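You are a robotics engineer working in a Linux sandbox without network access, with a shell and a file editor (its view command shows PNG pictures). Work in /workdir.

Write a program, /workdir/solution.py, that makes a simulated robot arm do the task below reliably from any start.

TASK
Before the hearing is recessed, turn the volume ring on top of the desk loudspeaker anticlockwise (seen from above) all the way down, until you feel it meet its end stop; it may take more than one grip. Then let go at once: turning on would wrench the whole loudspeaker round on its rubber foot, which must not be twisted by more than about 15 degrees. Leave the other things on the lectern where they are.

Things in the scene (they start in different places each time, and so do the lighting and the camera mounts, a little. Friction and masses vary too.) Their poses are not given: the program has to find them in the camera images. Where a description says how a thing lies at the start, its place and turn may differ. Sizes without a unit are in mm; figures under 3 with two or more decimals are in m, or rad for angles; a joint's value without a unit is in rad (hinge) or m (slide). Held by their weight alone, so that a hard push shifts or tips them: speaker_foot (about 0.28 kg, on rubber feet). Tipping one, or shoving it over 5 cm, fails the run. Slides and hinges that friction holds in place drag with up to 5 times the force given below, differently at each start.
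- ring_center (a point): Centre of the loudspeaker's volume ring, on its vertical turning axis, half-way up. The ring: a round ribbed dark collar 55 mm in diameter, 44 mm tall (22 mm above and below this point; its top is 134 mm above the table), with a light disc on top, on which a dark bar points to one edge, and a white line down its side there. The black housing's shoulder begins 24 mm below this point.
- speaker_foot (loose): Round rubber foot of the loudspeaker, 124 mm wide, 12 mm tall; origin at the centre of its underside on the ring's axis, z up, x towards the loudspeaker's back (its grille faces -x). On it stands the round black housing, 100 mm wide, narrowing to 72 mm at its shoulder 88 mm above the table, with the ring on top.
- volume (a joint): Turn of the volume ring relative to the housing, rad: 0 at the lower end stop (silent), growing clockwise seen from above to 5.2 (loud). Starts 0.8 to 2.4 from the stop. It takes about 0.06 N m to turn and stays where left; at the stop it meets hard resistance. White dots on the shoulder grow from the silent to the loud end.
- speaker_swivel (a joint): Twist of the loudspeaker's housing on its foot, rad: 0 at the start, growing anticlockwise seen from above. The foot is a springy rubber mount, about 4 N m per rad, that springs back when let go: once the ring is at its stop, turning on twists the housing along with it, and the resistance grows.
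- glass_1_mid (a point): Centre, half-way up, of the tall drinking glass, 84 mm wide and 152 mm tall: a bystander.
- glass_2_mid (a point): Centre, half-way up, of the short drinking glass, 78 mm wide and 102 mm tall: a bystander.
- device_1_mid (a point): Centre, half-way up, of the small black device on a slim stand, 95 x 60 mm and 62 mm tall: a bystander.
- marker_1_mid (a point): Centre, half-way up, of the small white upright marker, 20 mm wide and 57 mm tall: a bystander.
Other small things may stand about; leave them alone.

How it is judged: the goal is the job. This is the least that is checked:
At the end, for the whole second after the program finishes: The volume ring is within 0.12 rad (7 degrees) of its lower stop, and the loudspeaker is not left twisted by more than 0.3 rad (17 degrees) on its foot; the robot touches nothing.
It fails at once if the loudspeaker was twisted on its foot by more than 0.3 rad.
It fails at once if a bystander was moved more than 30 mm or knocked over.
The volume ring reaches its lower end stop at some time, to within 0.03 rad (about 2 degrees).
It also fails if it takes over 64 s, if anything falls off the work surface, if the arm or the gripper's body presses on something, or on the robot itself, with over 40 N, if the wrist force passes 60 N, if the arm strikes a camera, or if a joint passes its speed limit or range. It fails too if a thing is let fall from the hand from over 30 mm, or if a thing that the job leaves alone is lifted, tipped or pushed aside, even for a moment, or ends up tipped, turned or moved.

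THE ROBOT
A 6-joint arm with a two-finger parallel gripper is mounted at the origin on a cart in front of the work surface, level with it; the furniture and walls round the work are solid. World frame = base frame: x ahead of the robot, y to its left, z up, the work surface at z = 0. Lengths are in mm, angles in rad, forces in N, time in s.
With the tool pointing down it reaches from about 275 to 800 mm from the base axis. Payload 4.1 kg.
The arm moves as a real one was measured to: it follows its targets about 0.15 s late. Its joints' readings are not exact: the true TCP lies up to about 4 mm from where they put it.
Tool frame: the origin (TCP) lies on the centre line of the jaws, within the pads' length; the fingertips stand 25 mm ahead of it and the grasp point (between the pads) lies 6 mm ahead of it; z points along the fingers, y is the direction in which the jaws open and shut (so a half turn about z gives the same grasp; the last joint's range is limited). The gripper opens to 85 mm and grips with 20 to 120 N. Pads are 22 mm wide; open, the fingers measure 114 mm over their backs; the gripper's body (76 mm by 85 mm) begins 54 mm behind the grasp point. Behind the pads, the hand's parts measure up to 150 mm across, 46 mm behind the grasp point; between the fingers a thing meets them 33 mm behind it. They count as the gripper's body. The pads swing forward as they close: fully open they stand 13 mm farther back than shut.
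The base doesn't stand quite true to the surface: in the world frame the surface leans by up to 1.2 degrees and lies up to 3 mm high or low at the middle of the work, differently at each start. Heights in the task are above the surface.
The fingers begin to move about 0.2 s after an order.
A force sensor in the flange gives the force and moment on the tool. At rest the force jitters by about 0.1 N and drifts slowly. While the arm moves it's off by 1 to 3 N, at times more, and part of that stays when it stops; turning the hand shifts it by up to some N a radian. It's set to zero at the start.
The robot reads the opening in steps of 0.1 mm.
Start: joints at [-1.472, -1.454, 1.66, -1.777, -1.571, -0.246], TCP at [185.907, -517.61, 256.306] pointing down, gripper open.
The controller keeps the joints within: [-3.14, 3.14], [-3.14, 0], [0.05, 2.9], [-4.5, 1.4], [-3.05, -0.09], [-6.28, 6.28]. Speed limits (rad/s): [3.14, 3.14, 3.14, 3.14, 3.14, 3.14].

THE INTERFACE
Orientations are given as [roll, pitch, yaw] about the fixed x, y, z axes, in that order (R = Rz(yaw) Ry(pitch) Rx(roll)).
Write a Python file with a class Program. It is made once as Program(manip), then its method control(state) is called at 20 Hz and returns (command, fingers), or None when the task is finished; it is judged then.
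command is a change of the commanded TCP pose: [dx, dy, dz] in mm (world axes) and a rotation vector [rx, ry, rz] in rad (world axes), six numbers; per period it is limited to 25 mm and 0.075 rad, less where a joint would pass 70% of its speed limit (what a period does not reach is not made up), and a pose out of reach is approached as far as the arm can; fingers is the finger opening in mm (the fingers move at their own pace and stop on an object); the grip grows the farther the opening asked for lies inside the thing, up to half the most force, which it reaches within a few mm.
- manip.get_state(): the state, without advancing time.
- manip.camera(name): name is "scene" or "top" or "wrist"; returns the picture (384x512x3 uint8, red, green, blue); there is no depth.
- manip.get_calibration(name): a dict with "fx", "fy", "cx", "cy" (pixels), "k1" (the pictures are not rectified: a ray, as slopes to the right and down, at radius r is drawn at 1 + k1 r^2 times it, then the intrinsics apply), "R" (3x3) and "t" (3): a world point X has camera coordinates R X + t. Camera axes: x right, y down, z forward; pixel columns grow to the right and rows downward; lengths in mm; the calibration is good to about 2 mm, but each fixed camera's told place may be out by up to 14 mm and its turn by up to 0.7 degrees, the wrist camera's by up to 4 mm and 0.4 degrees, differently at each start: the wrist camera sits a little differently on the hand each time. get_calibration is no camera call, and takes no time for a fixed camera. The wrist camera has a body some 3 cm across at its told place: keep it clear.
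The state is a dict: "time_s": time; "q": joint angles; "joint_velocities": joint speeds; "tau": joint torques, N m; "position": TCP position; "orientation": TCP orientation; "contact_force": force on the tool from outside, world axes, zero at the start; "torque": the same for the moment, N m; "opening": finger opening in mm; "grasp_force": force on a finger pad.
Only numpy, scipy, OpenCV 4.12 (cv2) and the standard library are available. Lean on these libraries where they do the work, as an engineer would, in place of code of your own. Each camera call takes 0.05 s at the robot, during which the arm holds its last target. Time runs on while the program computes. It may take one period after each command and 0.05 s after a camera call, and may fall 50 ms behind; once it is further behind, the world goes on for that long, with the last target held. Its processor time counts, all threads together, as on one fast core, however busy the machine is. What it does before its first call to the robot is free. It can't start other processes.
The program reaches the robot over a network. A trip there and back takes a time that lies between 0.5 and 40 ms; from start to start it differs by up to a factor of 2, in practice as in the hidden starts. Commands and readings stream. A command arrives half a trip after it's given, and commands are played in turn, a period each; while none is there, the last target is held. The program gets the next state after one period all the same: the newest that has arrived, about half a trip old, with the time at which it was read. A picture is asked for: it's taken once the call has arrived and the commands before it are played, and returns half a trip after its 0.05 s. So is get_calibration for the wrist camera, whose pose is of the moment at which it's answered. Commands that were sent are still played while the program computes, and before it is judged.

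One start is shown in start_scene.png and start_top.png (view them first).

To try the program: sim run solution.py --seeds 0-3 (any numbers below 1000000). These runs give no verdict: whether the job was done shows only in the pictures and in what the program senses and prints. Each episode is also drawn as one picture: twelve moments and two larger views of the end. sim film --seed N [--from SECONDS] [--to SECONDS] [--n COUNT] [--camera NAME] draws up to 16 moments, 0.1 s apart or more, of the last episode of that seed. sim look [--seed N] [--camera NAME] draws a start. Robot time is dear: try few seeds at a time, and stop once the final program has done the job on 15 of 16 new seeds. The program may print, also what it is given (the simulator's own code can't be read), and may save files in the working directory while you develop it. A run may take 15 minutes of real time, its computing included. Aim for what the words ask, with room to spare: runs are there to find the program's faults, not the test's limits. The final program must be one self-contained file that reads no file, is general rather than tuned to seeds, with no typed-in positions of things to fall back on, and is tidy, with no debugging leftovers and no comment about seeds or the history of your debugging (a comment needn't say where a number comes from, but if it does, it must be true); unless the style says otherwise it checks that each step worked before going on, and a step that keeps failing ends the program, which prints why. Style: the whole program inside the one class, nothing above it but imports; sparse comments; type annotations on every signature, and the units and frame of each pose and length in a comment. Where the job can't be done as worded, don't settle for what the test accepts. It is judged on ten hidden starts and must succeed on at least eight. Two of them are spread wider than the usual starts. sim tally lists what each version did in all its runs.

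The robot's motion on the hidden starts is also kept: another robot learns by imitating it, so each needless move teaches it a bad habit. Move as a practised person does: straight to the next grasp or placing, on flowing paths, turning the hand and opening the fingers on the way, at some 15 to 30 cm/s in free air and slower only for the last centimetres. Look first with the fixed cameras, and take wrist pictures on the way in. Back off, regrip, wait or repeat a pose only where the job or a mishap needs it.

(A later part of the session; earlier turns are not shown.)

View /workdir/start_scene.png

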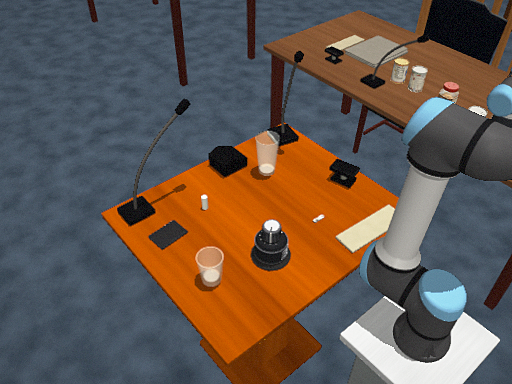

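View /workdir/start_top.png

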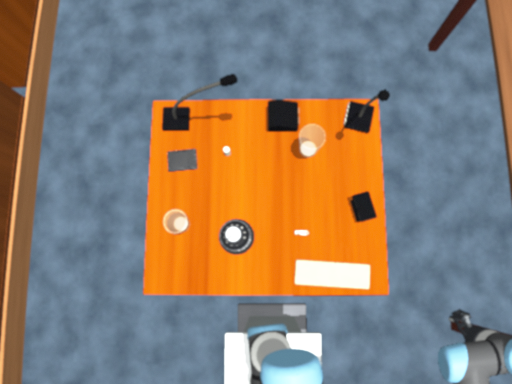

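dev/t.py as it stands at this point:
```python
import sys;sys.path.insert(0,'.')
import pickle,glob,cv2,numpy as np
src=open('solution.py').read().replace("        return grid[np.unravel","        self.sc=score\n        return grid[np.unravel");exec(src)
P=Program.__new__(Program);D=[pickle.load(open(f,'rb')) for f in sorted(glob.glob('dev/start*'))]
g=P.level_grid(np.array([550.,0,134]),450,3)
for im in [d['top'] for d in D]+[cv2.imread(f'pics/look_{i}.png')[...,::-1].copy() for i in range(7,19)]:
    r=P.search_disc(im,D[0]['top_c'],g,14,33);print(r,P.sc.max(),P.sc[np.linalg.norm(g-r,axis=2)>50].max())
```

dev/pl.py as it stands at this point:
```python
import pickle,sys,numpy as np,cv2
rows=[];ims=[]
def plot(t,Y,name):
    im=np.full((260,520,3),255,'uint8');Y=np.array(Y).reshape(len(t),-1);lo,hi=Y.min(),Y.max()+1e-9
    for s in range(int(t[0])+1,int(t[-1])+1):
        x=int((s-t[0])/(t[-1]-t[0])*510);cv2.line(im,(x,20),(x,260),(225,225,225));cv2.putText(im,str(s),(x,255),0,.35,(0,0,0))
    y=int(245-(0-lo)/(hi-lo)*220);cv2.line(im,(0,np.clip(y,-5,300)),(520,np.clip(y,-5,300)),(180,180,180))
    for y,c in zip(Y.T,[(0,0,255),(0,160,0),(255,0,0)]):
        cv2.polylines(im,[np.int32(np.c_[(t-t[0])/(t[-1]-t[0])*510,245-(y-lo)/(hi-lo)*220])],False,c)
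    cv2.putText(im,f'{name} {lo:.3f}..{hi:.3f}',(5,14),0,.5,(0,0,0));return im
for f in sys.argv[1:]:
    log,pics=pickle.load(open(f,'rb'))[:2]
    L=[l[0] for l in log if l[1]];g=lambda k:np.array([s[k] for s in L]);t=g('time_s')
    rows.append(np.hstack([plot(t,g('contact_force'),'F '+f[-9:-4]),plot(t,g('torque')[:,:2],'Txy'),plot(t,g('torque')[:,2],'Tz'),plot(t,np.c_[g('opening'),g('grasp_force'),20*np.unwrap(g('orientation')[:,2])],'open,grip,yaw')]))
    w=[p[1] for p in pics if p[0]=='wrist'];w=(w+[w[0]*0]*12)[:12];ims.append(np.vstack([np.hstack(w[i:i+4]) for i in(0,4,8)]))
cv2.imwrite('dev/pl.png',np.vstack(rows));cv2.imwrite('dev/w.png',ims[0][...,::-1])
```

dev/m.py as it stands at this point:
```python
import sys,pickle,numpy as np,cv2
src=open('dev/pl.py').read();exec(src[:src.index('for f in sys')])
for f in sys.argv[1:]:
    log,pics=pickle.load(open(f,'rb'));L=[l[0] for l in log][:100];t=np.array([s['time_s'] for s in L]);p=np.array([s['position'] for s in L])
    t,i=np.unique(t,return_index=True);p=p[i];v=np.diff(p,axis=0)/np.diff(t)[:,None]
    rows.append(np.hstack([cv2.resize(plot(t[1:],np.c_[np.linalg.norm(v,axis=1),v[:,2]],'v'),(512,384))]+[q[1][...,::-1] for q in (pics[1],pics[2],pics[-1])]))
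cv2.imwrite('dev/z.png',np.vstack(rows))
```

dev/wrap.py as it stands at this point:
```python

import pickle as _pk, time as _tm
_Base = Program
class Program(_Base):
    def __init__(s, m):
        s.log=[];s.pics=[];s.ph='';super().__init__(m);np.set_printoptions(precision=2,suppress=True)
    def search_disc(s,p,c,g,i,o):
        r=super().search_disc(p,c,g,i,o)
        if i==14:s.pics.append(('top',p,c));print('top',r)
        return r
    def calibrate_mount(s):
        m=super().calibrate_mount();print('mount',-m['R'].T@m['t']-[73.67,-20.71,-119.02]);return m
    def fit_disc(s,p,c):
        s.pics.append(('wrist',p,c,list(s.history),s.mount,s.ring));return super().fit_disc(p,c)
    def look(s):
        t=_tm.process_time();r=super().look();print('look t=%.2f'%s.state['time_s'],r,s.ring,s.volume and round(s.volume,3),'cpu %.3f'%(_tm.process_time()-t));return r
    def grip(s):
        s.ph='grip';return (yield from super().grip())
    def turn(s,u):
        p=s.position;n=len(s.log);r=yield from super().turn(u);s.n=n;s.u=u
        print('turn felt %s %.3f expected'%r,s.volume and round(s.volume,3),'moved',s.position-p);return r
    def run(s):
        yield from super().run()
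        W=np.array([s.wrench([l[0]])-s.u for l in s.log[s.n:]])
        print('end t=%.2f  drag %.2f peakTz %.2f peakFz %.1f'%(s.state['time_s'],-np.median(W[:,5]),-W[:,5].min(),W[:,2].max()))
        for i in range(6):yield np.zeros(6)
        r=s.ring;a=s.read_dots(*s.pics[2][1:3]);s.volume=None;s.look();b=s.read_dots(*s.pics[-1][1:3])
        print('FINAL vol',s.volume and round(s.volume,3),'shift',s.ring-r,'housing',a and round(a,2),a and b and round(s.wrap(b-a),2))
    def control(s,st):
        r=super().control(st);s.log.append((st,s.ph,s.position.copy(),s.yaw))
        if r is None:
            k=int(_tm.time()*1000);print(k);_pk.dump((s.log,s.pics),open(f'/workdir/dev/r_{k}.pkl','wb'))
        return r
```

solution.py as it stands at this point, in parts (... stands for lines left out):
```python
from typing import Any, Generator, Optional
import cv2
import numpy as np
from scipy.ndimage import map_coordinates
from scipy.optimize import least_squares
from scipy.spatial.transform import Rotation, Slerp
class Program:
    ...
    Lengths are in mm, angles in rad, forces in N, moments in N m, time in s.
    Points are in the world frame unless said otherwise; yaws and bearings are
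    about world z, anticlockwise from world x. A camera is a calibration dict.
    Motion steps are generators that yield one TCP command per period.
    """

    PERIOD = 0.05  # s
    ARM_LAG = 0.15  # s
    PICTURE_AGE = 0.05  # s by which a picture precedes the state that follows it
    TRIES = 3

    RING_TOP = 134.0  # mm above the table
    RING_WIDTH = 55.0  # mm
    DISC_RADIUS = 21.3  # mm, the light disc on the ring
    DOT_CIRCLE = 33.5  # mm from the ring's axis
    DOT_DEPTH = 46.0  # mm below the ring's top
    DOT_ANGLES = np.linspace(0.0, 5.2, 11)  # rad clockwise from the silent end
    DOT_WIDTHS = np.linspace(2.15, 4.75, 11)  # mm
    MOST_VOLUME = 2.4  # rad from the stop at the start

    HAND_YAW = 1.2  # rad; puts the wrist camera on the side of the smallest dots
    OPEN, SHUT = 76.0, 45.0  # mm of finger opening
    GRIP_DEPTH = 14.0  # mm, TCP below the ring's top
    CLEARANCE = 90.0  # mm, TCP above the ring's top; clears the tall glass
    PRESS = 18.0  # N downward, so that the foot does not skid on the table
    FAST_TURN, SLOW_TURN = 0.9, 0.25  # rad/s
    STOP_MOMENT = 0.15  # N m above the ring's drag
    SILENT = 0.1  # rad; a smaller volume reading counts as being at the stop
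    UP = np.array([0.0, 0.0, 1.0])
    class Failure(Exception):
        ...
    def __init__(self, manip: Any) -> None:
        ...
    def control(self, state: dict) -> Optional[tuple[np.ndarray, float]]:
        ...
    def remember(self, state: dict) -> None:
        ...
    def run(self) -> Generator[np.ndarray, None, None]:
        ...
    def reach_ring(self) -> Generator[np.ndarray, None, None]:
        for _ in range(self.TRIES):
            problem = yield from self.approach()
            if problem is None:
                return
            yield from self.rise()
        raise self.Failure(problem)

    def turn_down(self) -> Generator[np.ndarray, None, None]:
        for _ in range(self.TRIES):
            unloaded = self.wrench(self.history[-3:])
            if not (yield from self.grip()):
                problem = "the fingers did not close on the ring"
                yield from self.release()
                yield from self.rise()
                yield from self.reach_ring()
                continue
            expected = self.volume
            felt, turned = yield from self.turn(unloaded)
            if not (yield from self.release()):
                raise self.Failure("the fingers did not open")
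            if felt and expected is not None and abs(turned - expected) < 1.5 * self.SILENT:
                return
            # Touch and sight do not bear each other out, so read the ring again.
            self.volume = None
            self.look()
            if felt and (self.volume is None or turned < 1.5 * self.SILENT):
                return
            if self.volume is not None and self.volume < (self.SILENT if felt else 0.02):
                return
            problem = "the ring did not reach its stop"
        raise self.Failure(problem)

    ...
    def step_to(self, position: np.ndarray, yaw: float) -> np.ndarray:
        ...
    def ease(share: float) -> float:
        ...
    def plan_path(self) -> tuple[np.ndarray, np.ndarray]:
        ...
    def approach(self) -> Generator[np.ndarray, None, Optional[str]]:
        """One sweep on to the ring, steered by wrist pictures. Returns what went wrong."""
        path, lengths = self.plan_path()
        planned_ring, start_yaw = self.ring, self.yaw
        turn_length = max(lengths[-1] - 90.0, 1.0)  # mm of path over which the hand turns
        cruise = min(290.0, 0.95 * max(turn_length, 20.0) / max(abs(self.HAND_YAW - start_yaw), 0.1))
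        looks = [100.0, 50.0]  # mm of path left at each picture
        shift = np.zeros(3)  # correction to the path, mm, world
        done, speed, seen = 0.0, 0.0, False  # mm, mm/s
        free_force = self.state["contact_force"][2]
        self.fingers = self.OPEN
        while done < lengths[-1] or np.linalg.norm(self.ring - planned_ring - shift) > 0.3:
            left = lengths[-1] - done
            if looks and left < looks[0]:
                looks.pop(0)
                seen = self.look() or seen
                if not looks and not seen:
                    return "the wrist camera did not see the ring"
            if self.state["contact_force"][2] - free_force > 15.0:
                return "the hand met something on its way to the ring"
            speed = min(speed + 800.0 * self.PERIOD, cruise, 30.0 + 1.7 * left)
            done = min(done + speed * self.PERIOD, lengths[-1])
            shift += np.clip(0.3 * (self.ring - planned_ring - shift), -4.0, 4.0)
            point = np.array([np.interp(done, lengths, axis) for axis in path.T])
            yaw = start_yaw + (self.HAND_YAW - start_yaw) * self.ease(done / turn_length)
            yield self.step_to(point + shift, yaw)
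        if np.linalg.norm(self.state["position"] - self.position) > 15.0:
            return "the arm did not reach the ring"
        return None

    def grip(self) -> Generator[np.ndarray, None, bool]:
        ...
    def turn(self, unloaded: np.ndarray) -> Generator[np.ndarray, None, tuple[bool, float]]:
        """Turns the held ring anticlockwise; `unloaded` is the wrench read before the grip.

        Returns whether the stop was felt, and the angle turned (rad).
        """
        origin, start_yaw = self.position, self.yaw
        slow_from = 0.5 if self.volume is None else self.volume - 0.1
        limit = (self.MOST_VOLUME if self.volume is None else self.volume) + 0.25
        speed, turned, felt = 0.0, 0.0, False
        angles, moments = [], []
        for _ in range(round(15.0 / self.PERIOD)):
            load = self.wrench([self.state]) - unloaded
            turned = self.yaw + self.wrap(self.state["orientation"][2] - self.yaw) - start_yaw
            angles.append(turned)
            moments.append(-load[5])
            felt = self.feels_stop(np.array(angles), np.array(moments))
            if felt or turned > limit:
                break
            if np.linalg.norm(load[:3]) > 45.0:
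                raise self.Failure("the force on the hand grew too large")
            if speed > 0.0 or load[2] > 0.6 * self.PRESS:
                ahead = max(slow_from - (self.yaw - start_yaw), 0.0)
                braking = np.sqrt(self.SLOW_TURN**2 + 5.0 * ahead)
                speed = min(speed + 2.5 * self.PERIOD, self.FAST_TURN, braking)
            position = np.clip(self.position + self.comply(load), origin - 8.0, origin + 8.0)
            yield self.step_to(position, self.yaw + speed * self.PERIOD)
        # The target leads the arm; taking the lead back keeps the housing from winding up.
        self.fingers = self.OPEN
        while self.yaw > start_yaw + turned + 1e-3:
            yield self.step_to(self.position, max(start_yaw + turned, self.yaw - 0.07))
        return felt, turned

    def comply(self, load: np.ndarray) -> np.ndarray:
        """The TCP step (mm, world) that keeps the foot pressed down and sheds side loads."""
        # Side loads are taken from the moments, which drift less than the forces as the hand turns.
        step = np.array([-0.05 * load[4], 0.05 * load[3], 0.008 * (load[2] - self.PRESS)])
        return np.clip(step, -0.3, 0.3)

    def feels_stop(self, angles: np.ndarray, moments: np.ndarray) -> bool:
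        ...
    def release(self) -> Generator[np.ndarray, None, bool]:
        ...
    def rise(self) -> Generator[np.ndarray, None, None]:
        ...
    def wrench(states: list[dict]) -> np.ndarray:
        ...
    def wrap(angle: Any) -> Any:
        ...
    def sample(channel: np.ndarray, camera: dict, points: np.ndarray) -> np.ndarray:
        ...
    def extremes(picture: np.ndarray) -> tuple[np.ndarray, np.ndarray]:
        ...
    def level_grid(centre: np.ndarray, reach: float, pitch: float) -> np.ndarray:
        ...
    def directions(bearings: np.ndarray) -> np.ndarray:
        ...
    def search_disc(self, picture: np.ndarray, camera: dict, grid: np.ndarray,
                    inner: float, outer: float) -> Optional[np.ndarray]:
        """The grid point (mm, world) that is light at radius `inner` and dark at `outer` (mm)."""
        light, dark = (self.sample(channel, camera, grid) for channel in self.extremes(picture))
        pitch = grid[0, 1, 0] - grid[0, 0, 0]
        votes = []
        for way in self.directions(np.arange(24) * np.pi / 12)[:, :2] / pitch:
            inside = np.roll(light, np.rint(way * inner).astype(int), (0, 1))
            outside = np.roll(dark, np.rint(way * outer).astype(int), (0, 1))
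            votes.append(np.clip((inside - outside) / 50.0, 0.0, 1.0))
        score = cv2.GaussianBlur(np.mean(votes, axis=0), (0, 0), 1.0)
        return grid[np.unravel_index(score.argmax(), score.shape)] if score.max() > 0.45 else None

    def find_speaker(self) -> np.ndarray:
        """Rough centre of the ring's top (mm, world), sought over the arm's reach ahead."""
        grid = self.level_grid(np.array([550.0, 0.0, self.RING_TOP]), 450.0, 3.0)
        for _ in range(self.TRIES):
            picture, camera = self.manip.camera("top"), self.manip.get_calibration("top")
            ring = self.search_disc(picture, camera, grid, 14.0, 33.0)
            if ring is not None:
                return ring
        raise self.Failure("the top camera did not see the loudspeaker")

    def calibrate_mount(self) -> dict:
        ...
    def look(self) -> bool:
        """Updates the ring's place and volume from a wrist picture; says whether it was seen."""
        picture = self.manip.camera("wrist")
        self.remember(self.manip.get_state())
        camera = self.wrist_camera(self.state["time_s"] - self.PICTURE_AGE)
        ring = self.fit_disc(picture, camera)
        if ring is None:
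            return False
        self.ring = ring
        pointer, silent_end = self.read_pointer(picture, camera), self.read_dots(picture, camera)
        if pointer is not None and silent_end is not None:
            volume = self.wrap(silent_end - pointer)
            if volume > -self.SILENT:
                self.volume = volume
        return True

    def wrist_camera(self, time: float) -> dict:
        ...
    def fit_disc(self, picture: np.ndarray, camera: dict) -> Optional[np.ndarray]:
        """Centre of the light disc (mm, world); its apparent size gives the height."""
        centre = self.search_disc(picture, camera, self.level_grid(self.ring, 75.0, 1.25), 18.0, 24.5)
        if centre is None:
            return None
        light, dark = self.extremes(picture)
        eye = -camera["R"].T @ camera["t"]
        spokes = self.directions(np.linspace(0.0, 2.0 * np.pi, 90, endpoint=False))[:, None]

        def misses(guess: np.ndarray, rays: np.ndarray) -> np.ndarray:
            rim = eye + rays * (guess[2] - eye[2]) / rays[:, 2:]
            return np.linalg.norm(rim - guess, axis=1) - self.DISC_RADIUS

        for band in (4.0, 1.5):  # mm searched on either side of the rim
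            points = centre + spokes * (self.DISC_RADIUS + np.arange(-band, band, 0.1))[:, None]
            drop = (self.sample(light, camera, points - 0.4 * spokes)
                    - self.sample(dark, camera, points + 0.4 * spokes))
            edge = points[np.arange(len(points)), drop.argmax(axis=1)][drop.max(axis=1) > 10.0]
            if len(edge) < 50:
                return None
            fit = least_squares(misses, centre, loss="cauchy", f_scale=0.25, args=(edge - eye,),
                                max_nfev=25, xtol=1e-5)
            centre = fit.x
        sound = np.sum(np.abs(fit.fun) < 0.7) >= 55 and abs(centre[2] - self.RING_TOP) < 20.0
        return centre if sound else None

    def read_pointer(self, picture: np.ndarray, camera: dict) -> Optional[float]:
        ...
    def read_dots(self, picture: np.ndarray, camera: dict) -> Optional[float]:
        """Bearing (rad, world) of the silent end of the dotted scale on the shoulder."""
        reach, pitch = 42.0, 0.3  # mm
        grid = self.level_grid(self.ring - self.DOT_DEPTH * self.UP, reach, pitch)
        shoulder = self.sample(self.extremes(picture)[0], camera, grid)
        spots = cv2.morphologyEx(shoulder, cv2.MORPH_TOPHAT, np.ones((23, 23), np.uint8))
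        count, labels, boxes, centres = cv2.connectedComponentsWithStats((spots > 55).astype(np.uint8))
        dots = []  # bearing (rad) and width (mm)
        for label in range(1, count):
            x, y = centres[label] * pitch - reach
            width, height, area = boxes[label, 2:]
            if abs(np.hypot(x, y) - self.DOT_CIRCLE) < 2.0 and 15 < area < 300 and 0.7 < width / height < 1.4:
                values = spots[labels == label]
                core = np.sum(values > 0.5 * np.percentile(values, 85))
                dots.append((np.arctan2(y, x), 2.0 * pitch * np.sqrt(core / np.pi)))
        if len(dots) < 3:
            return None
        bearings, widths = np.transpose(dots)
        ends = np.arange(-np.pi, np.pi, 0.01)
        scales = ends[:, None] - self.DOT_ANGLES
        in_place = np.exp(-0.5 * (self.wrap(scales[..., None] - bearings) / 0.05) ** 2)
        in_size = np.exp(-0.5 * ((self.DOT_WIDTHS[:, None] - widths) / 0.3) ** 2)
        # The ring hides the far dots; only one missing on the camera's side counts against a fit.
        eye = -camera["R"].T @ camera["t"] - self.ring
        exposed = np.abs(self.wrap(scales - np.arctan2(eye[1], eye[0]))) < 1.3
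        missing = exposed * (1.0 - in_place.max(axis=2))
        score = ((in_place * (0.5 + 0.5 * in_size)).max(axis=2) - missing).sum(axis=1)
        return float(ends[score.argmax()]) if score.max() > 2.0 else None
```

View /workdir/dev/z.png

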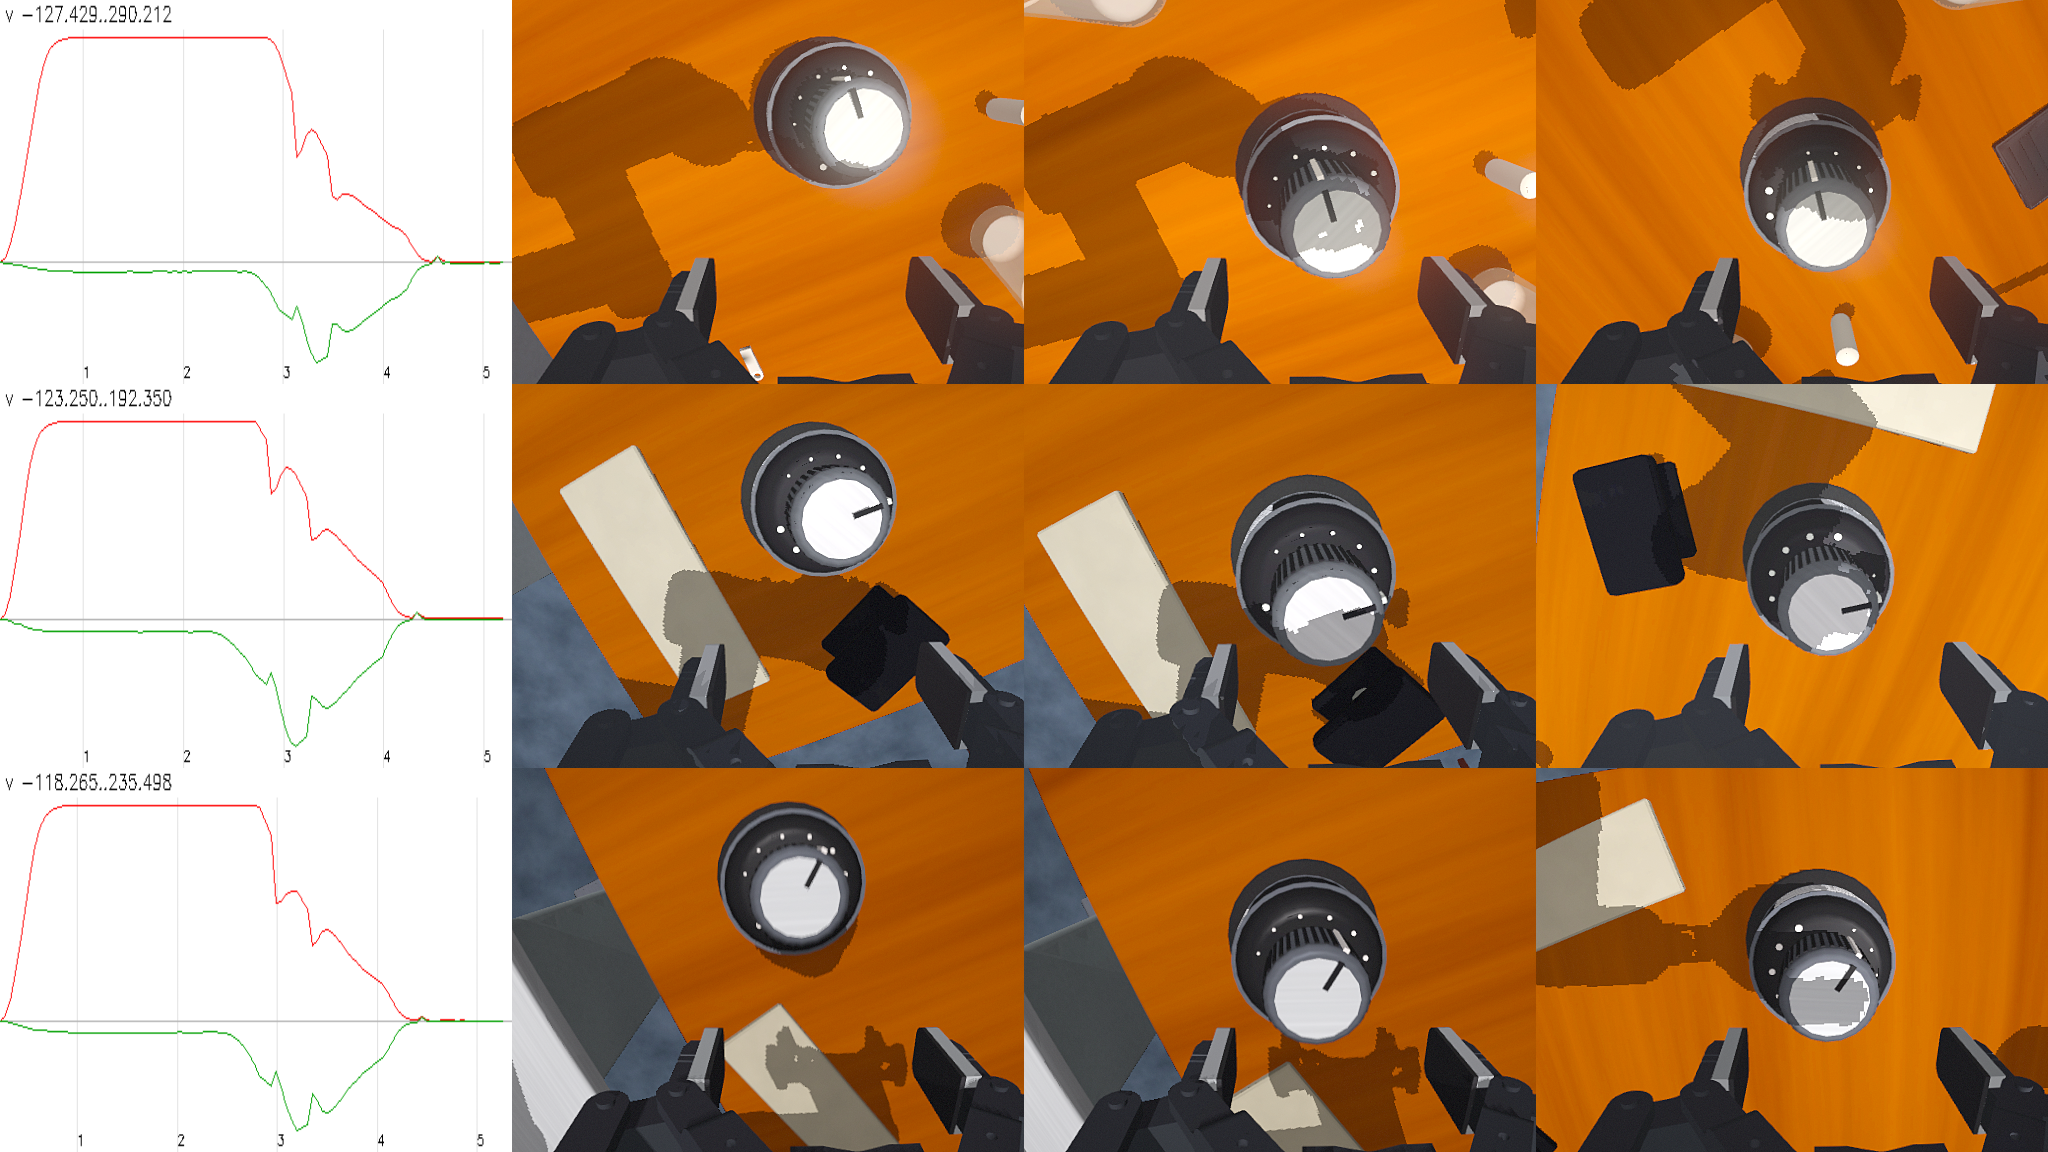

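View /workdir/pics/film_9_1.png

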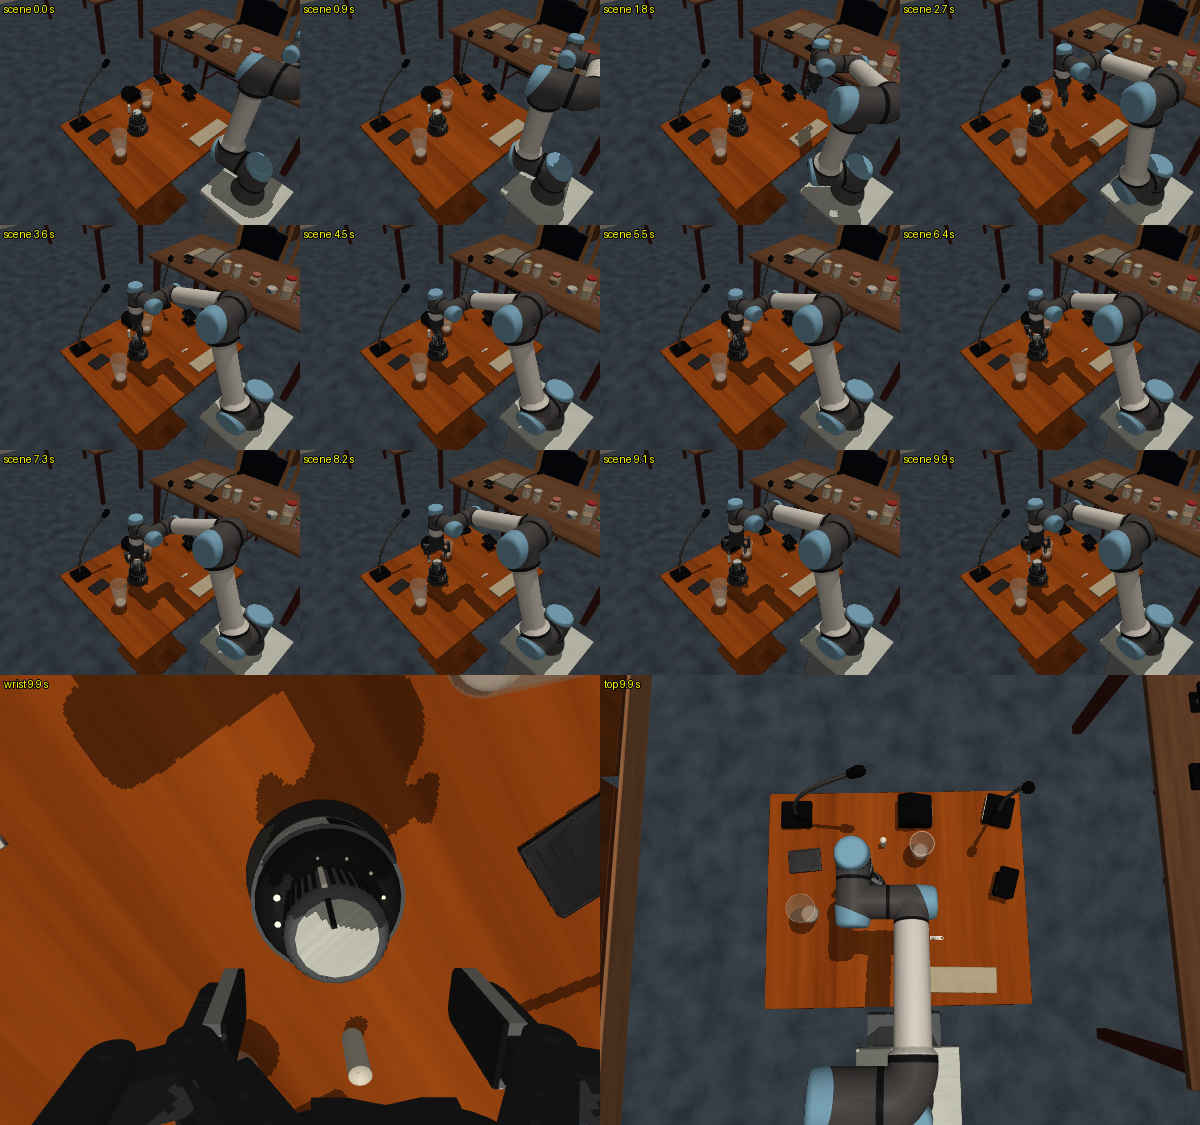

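```bash
cd /workdir; python3 - <<'E'
s=open('solution.py').read()
def R(a,b):
    global s
    assert s.count(a)==1,a;s=s.replace(a,b)
R("    ARM_LAG = 0.15  # s\n","")
R('''inner: float, outer: float) -> Optional[np.ndarray]:
        """The grid point (mm, world) that is light at radius `inner` and dark at `outer` (mm)."""''','''inner: float, outer: float, contrast: float) -> Optional[np.ndarray]:
        """The grid point (mm, world) light at radius `inner` and dark at `outer` (mm) all round."""''')
R("(inside - outside) / 50.0, 0.0, 1.0","(inside - outside) / contrast, -0.5, 1.0")
R("> 0.45 else","> 0.35 else")
R("14.0, 33.0)","14.0, 33.0, 160.0)")
R("        centre = self.search_disc(picture, camera, self.level_grid(self.ring, 75.0, 1.25), 18.0, 24.5)","        grid = self.level_grid(self.ring, 75.0, 1.25)\n        centre = self.search_disc(picture, camera, grid, 18.0, 24.5, 50.0)")
R("            self.volume = None\n            self.look()\n            if felt and (self.volume is None or turned < 1.5 * self.SILENT):\n                return\n            if self.volume is not None and self.volume < (self.SILENT if felt else 0.02):\n                return\n",
"""            self.look()
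            if self.volume is None:
                if felt and total > self.LEAST_VOLUME - self.SILENT:
                    return
            elif self.volume < (self.SILENT if felt else 0.02):
                return
""")
R("    def turn_down(self) -> Generator[np.ndarray, None, None]:\n","    def turn_down(self) -> Generator[np.ndarray, None, None]:\n        total = 0.0  # rad turned over all grips\n")
R("self.turn(unloaded)\n","self.turn(unloaded)\n            total += turned\n")
R("MOST_VOLUME = 2.4 ","LEAST_VOLUME, MOST_VOLUME = 0.8, 2.4 ")
R("        ring = self.fit_disc(picture, camera)\n","        self.volume = None\n        ring = self.fit_disc(picture, camera)\n")
R("if volume > -self.SILENT:","if -self.SILENT < volume < self.MOST_VOLUME + 0.4:")
R("(self.MOST_VOLUME if self.volume is None else self.volume) + 0.25","(self.MOST_VOLUME if self.volume is None else self.volume) + 0.25")
R("0.008 * (load","0.014 * (load")
R("0.6 * self.PRESS","0.5 * self.PRESS")
open('solution.py','w').write(s)
E
python3 dev/t.py; rm dev/r_*
i=15; for inj in "None" "s.volume+0.52" "s.volume-0.52"; do cat solution.py dev/wrap.py | sed "s/s.ph='grip';/s.volume=s.volume if s.ph else $inj;s.ph='grip';/" > inject.py; echo "== $inj"; sim run inject.py --seeds $i; i=$((i+1)); done
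```

```text
== None
seed 15: stopped at 0.06 s: the program stopped with an error, or used up its computing time (0.06 s)
  peaks (forces smoothed over 0.04 s; joint_speed as a share of its limit): {'wrist_N': 0.02, 'joint_speed': 0.0}
  printed:
    Traceback (most recent call last):
      File "/workdir/inject.py", line 445, in control
        r=super().control(st);s.log.append((st,s.ph,s.position.copy(),s.yaw))
      File "/workdir/inject.py", line 59, in control
        command = next(self.steps, None)
      File "/workdir/inject.py", line 438, in run
        yield from super().run()
      File "/workdir/inject.py", line 71, in run
        self.ring = self.find_speaker()
                    ~~~~~~~~~~~~~~~~~^^
      File "/workdir/inject.py", line 290, in find_speaker
        ring = self.search_disc(picture, camera, grid, 14.0, 33.0, 160.0)
    TypeError: Program.search_disc() takes 6 positional arguments but 7 were given
1 run
== s.volume+0.52
seed 16: stopped at 0.06 s: the program stopped with an error, or used up its computing time (0.06 s)
  peaks (forces smoothed over 0.04 s; joint_speed as a share of its limit): {'wrist_N': 0.01, 'joint_speed': 0.0}
  printed:
    Traceback (most recent call last):
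      File "/workdir/inject.py", line 445, in control
        r=super().control(st);s.log.append((st,s.ph,s.position.copy(),s.yaw))
      File "/workdir/inject.py", line 59, in control
        command = next(self.steps, None)
      File "/workdir/inject.py", line 438, in run
        yield from super().run()
      File "/workdir/inject.py", line 71, in run
        self.ring = self.find_speaker()
                    ~~~~~~~~~~~~~~~~~^^
      File "/workdir/inject.py", line 290, in find_speaker
        ring = self.search_disc(picture, camera, grid, 14.0, 33.0, 160.0)
    TypeError: Program.search_disc() takes 6 positional arguments but 7 were given
1 run
== s.volume-0.52
seed 17: stopped at 0.06 s: the program stopped with an error, or used up its computing time (0.06 s)
  peaks (forces smoothed over 0.04 s; joint_speed as a share of its limit): {'wrist_N': 0.01, 'joint_speed': 0.0}
  printed:
    Traceback (most recent call last):
      File "/workdir/inject.py", line 445, in control
        r=super().control(st);s.log.append((st,s.ph,s.position.copy(),s.yaw))
      File "/workdir/inject.py", line 59, in control
        command = next(self.steps, None)
      File "/workdir/inject.py", line 438, in run
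        yield from super().run()
      File "/workdir/inject.py", line 71, in run
        self.ring = self.find_speaker()
                    ~~~~~~~~~~~~~~~~~^^
      File "/workdir/inject.py", line 290, in find_speaker
        ring = self.search_disc(picture, camera, grid, 14.0, 33.0, 160.0)
    TypeError: Program.search_disc() takes 6 positional arguments but 7 were given
1 run
Traceback (most recent call last):
  File "/workdir/dev/t.py", line 7, in <module>
    r=P.search_disc(im,D[0]['top_c'],g,14,33);print(r,P.sc.max(),P.sc[np.linalg.norm(g-r,axis=2)>50].max())
TypeError: Program.search_disc() missing 1 required positional argument: 'contrast'
```

```bash
cd /workdir; set -e; sed -i 's/p,c,g,i,o)/p,c,g,i,o,k)/' dev/wrap.py; sed -i 's/14,33)/14,33,160)/' dev/t.py; python3 dev/t.py
i=15; for inj in "None" "s.volume+0.52" "s.volume-0.52"; do cat solution.py dev/wrap.py | sed "s/s.ph='grip';/s.volume=s.volume if s.ph else $inj;s.ph='grip';/" > inject.py; echo "== $inj"; sim run inject.py --seeds $i; i=$((i+1)); done; python3 dev/pl.py dev/r_*
```

View /workdir/dev/pl.png

```text
[442.  42. 134.] 0.9567434 0.45796615
[670. 135. 134.] 0.90068537 0.5163461
[ 511. -156.  134.] 0.9240983 0.48637798
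[ 535. -102.  134.] 0.84377295 0.5738749
[505.  18. 134.] 0.93378085 0.61453986
[619. -36. 134.] 0.9012825 0.6282544
[505. -48. 134.] 0.86534697 0.5106447
[568. 129. 134.] 0.959273 0.5991852
[442.  48. 134.] 0.9010566 0.59624267
[484. -93. 134.] 0.9436931 0.49830744
[541.  33. 134.] 0.752787 0.46531793
[457. -54. 134.] 0.97473747 0.57246166
[448. 207. 134.] 0.91094124 0.5477651
[613. 144. 134.] 0.8183377 0.42083234
[667.  27. 134.] 0.86618435 0.58320975
== None
seed 15: ran (13.31 s, 0.05 s of it while the program computed)
  peaks (forces smoothed over 0.04 s; joint_speed as a share of its limit): {'wrist_N': 19.13, 'joint_speed': 0.28}
  printed:
    top [502. 126. 134.]
    mount [-0.81  3.79  4.  ]
    look t=2.88 False [502. 126. 134.] None cpu 0.026
    look t=3.23 True [504.55 122.9  137.38] None cpu 0.035
    turn felt True 1.769 expected None moved [-3.28 -0.94 -1.17]
    look t=11.00 True [504.21 120.5  133.46] 0.009 cpu 0.034
    The volume ring is at its lower stop.
    end t=11.60  drag 0.08 peakTz 0.30 peakFz 19.2
    look t=11.96 True [505.48 120.15 133.31] 0.004 cpu 0.060
    FINAL vol 0.004 shift [ 1.27 -0.35 -0.15] housing None None
    1799216754987
seed 15 drawn, picture: /workdir/pics/film_13_15.png
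1 run
== s.volume+0.52
seed 16: stopped at 3.93 s: the program stopped with an error, or used up its computing time (3.93 s)
  peaks (forces smoothed over 0.04 s; joint_speed as a share of its limit): {'wrist_N': 1.36, 'joint_speed': 0.3}
  printed:
    Traceback (most recent call last):
      File "/workdir/inject.py", line 445, in control
        r=super().control(st);s.log.append((st,s.ph,s.position.copy(),s.yaw))
      File "/workdir/inject.py", line 59, in control
        command = next(self.steps, None)
      File "/workdir/inject.py", line 438, in run
        yield from super().run()
      File "/workdir/inject.py", line 74, in run
        yield from self.turn_down()
      File "/workdir/inject.py", line 93, in turn_down
        if not (yield from self.grip()):
                ^^^^^^^^^^^^^^^^^^^^^^
      File "/workdir/inject.py", line 433, in grip
        s.volume=s.volume if s.ph else s.volume+0.52;s.ph='grip';return (yield from super().grip())
                                       ~~~~~~~~^~~~~
    TypeError: unsupported operand type(s) for +: 'NoneType' and 'float'
    top [436.  27. 134.]
    mount [1.99 1.   3.59]
    look t=2.83 True [445.75  35.8  137.02] 1.798 cpu 0.034
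    look t=3.18 True [445.1   36.41 137.86] None cpu 0.029
seed 16 drawn, picture: /workdir/pics/film_14_16.png
1 run
== s.volume-0.52
seed 17: ran (11.81 s)
  peaks (forces smoothed over 0.04 s; joint_speed as a share of its limit): {'wrist_N': 18.03, 'joint_speed': 0.28}
  printed:
    top [529.  36. 134.]
    mount [-2.4  1.   4. ]
    look t=2.88 True [546.39  24.89 135.15] 1.133 cpu 0.035
    look t=3.23 True [545.67  25.38 135.07] 1.137 cpu 0.048
    turn felt False 0.868 expected 0.617 moved [-0.87  0.66 -1.48]
    look t=7.10 True [545.32  25.73 135.31] 0.293 cpu 0.033
    turn felt True 0.437 expected 0.293 moved [-0.55  0.49 -1.25]
    The volume ring is at its lower stop.
    end t=10.15  drag 0.24 peakTz 0.51 peakFz 18.1
    look t=10.51 True [545.77  25.95 135.78] -0.019 cpu 0.033
    FINAL vol -0.019 shift [0.46 0.22 0.47] housing 2.69 0.02
    1799216820839
seed 17 drawn, picture: /workdir/pics/film_15_17.png
1 run
```

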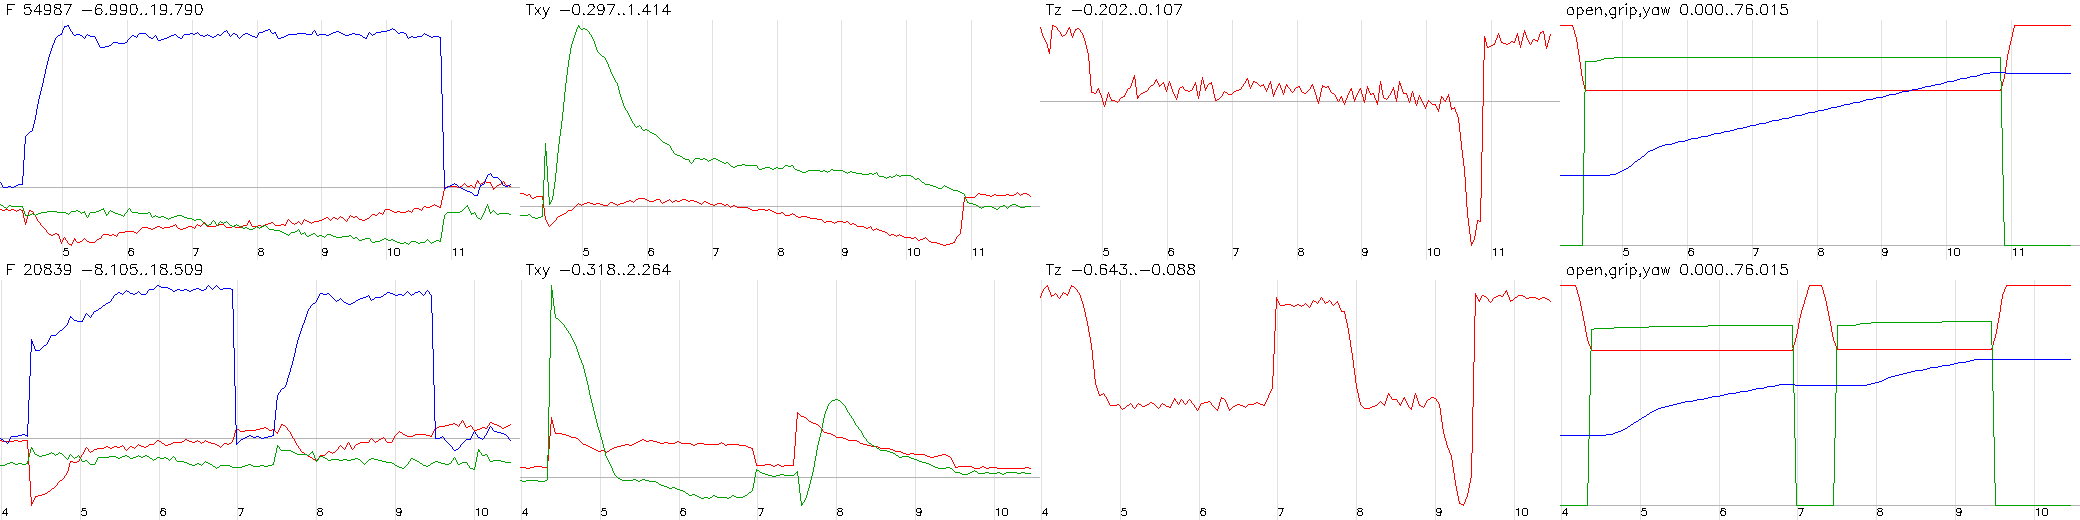

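```bash
cd /workdir; cat solution.py dev/wrap.py | sed "s/s.ph='grip';/s.volume=s.volume if s.ph else 2.32;s.ph='grip';/" > inject.py; sim run inject.py --seeds 16; python3 dev/m.py dev/r_*
cat > dev/t2.py <<'E'
import sys,pickle,glob,cv2,numpy as np
np.set_printoptions(precision=2,suppress=True,linewidth=170)
src=open('solution.py').read().replace("        return grid[np.unravel","        print(' search',score.max())\n        return grid[np.unravel").replace("        return centre if sound","        print(' fit',len(edge),np.sum(abs(fit.fun)<.7),centre)\n        return centre if sound").replace("        if len(dots) < 3","        print(np.transpose(dots))\n        if len(dots) < 3").replace("        return float(ends[","        print(' dots',score.max(),ends[score.argmax()],'2nd',score[abs(self.wrap(ends-ends[score.argmax()]))>.25].max())\n        return float(ends[")
exec(src);P=Program.__new__(Program)
for f in sys.argv[1:]:
    log,pics=pickle.load(open(f,'rb'))
    for p in pics[1:3]:
        print(f);P.ring=p[5];r=P.fit_disc(p[1],p[2])
        if r is not None:P.ring=r;print(' ptr',P.read_pointer(p[1],p[2]));P.read_dots(p[1],p[2])
E
python3 dev/t2.py dev/r_*
```

View /workdir/dev/z.png

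```text
seed 16: ran (9.3 s)
  peaks (forces smoothed over 0.04 s; joint_speed as a share of its limit): {'wrist_N': 18.42, 'joint_speed': 0.3}
  printed:
    top [436.  27. 134.]
    mount [1.99 1.   3.59]
    look t=2.83 True [445.75  35.8  137.02] 1.798 cpu 0.033
    look t=3.18 True [445.1   36.41 137.86] None cpu 0.029
    turn felt True 1.836 expected 2.32 moved [-2.19 -0.22 -1.24]
    look t=7.04 True [444.2   36.51 137.84] 0.027 cpu 0.033
    The volume ring is at its lower stop.
    end t=7.64  drag 0.04 peakTz 0.39 peakFz 17.9
    look t=8.00 True [444.96  36.54 137.84] 0.019 cpu 0.032
    FINAL vol 0.019 shift [ 0.77  0.03 -0.  ] housing 2.66 0.04
    1799216911926
seed 16 drawn, picture: /workdir/pics/film_16_16.png
1 run
dev/r_1799216754987.pkl
 search 0.9800284
 fit 90 42 [503.63 123.44 147.82]
dev/r_1799216754987.pkl
 search 0.93670106
 fit 90 74 [504.55 122.9  137.38]
 ptr 0.09933978475017663
[]
dev/r_1799216820839.pkl
 search 0.9598033
 fit 89 89 [546.39  24.89 135.15]
 ptr 1.5554982753244926
[[-1.98 -2.5   2.68  0.63  2.17  1.14  1.65]
 [ 5.24  4.23  2.11  3.37  2.53  3.08  2.93]]
 dots 5.626515871890979 2.6884073464100826 2nd 4.18218863087103
dev/r_1799216820839.pkl
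 search 0.8816156
 fit 90 90 [545.67  25.38 135.07]
 ptr 1.5610891894885506
[[0.12 2.68 0.63 2.17 1.14 1.65]
 [3.65 2.17 3.3  2.58 2.95 2.79]]
 dots 5.484223970411385 2.6984073464100824 2nd 5.329897815649632
dev/r_1799216911926.pkl
 search 0.9647023
 fit 88 88 [445.75  35.8  137.02]
 ptr 0.8904152372809303
[[-2.   -2.5   2.7   0.72  2.17  1.11  1.64]
 [ 2.77  4.54  2.03  3.47  2.37  2.75  2.49]]
 dots 5.158548784393592 2.6884073464100826 2nd 3.313560128632247
dev/r_1799216911926.pkl
 search 0.84624654
 fit 88 88 [445.1   36.41 137.86]
 ptr None
[[0.07 2.69 0.59 2.17 1.11 1.64]
 [3.5  2.06 3.18 2.25 2.89 2.58]]
 dots 5.641216588198353 2.678407346410083 2nd 4.485034719516701
```

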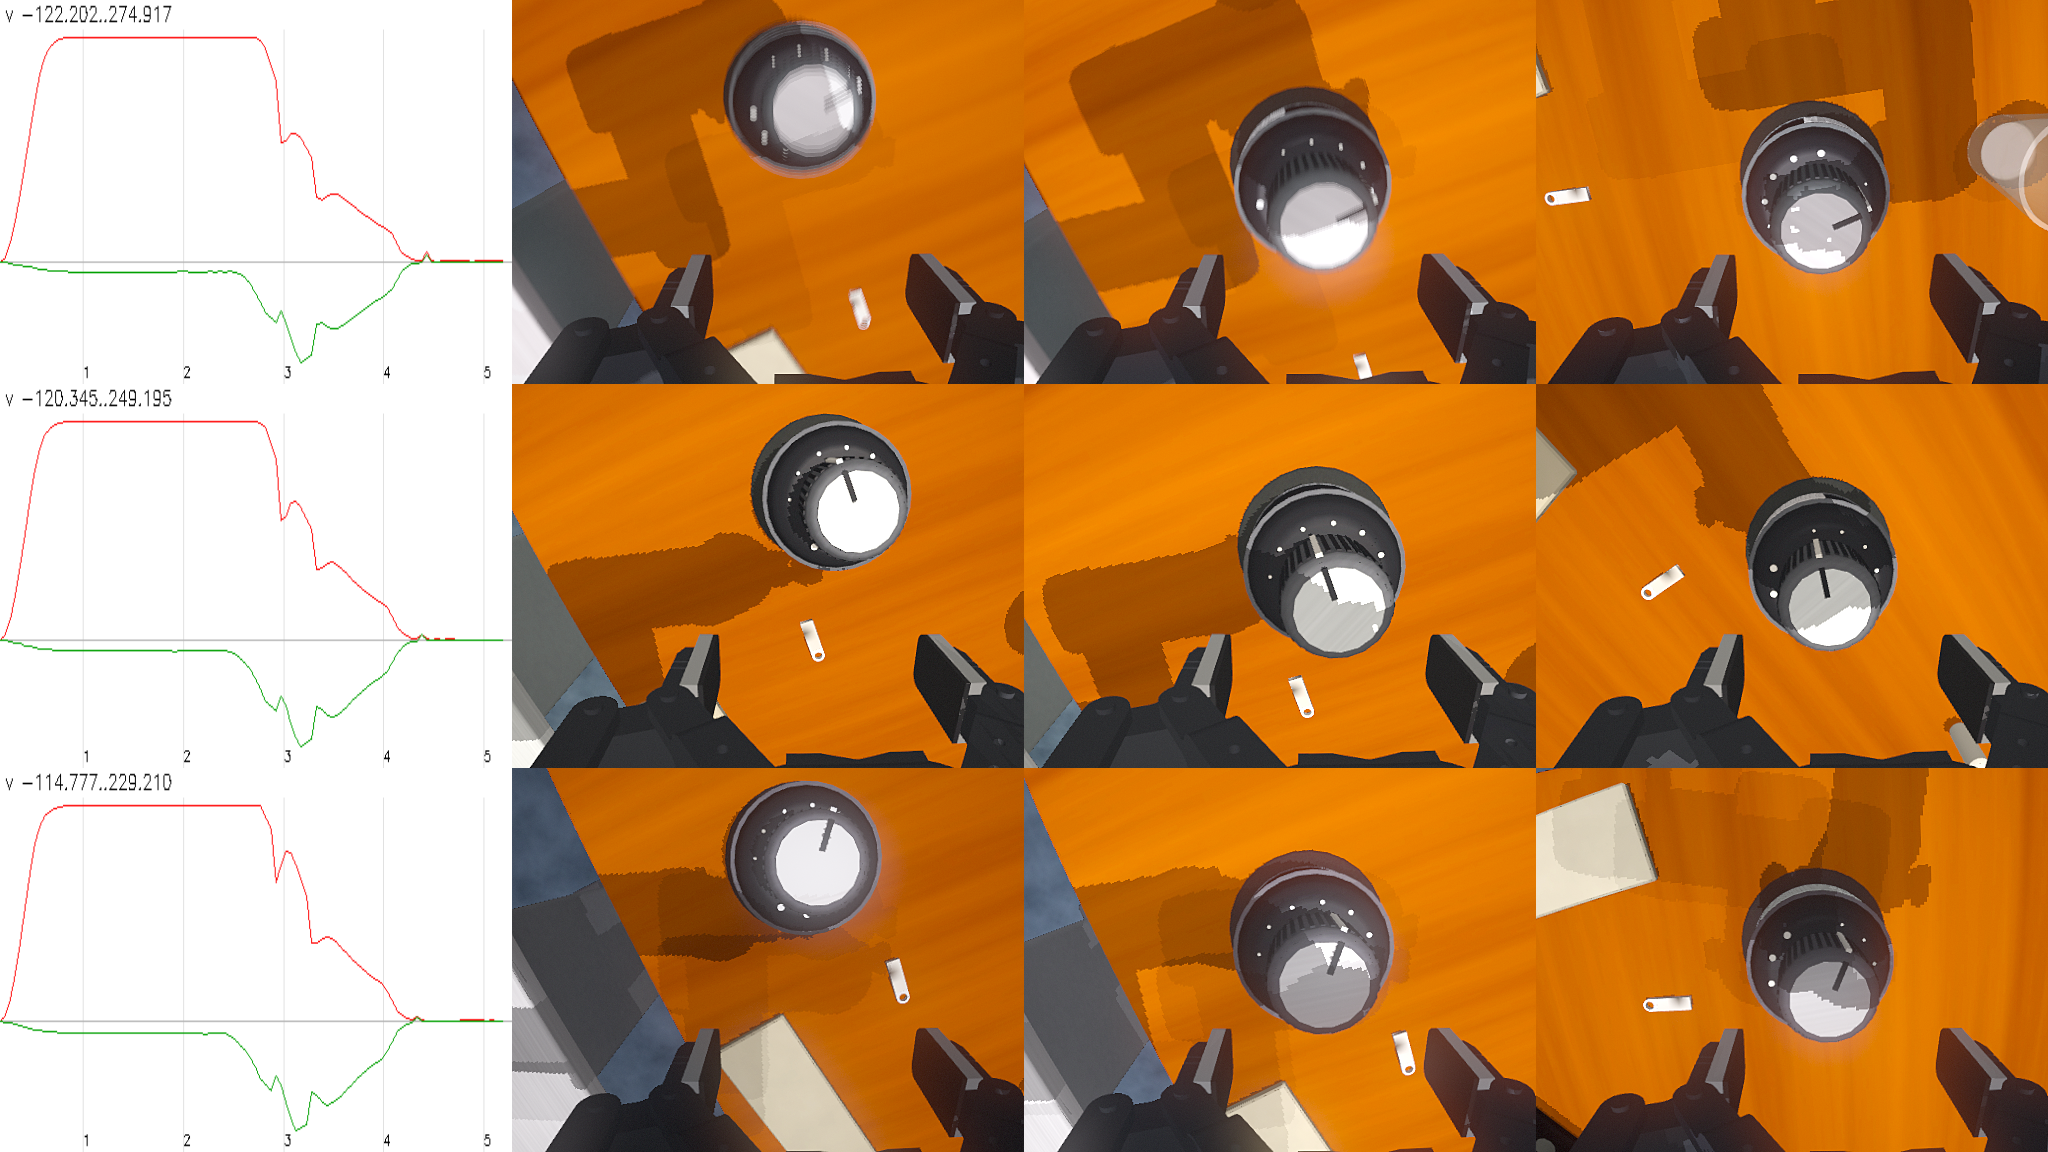

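```bash
cd /workdir; python3 - <<'E'
import pickle,numpy as np,glob
np.set_printoptions(precision=2,suppress=True,linewidth=170)
log,_=pickle.load(open('dev/r_1799216911926.pkl','rb'))
for s,ph,p,y in log:
    if 6.2<s['time_s']<7.1:print('%.2f %.3f %.3f'%(s['time_s'],s['orientation'][2]%6.2832,y),s['torque'],s['contact_force'],s['opening'])
for f in sorted(glob.glob('dev/r_*')):
    log,_=pickle.load(open(f,'rb'));z=np.array([l[0]['torque'][2] for l in log if l[0]['grasp_force']>25]);print(np.median(abs(np.diff(z)))*1.05)
E
grep -n "def look" -A22 solution.py; grep -n "def grip" -A9 solution.py
```

```text
6.23 2.631 2.815 [-0.29  0.13  0.06] [-0.49  5.02 17.77] 53.36000000000001
6.28 2.676 2.860 [-0.29  0.1   0.07] [-0.69  5.57 18.28] 53.36000000000001
6.33 2.721 2.905 [-0.3   0.04  0.06] [ 0.23  4.85 18.39] 53.36000000000001
6.38 2.766 2.950 [-0.31  0.01  0.05] [-0.14  5.   18.02] 53.36000000000001
6.43 2.811 2.995 [-0.29 -0.05  0.08] [ 0.22  4.45 17.88] 53.36000000000001
6.48 2.856 3.040 [-0.27 -0.08  0.06] [ 0.2   4.53 17.48] 53.36000000000001
6.53 2.901 3.085 [-0.25 -0.13  0.05] [-0.42  4.9  17.28] 53.36000000000001
6.58 2.946 3.130 [-0.24 -0.16  0.06] [-0.34  5.05 17.51] 53.36000000000001
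6.63 2.991 3.175 [-0.25 -0.2   0.05] [-0.51  5.   16.78] 53.36000000000001
6.68 3.036 3.105 [-0.21 -0.22 -0.11] [-0.07  5.17 17.44] 53.36000000000001
6.73 3.080 3.036 [-0.19 -0.23 -0.25] [-0.95  5.36 17.72] 53.36000000000001
6.78 3.107 3.036 [-0.13 -0.22 -0.29] [-0.55  5.06 17.93] 53.36000000000001
6.83 3.100 3.036 [-0.11 -0.19 -0.23] [-0.57  5.05 18.3 ] 53.36000000000001
6.88 3.078 3.036 [-0.07 -0.17 -0.14] [-0.41  5.29 18.39] 53.36000000000001
6.93 3.061 3.036 [0.18 0.14 0.13] [-3.4   3.36  0.5 ] 58.075
6.98 3.050 3.036 [0.19 0.11 0.13] [-2.79  3.92  0.35] 65.205
7.09 3.040 3.036 [0.18 0.09 0.13] [-2.46  3.8  -0.02] 75.9
0.010083665782925546
0.012309693662621947
0.011021205477506929
322:    def look(self) -> bool:
323-        """Updates the ring's place and volume from a wrist picture; says whether it was seen."""
324-        picture = self.manip.camera("wrist")
325-        self.remember(self.manip.get_state())
326-        camera = self.wrist_camera(self.state["time_s"] - self.PICTURE_AGE)
327-        self.volume = None
328-        ring = self.fit_disc(picture, camera)
329-        if ring is None:
330-            return False
331-        self.ring = ring
332-        pointer, silent_end = self.read_pointer(picture, camera), self.read_dots(picture, camera)
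333-        if pointer is not None and silent_end is not None:
334-            volume = self.wrap(silent_end - pointer)
335-            if -self.SILENT < volume < self.MOST_VOLUME + 0.4:
336-                self.volume = volume
337-        return True
338-
339-    def wrist_camera(self, time: float) -> dict:
340-        """The wrist camera in the world frame at a recent time (s)."""
341-        times = [s["time_s"] for s in self.history]
342-        time = float(np.clip(time, times[0], times[-1]))
343-        positions = np.transpose([s["position"] for s in self.history])
344-        position = np.array([np.interp(time, times, axis) for axis in positions])
169:    def grip(self) -> Generator[np.ndarray, None, bool]:
170-        self.fingers = self.SHUT
171-        for _ in range(30):
172-            yield np.zeros(6)
173-            if self.state["grasp_force"] > 25.0:
174-                return abs(self.state["opening"] - self.RING_WIDTH) < 5.0
175-        return False
176-
177-    def turn(self, unloaded: np.ndarray) -> Generator[np.ndarray, None, tuple[bool, float]]:
178-        """Turns the held ring anticlockwise; `unloaded` is the wrench read before the grip.
```

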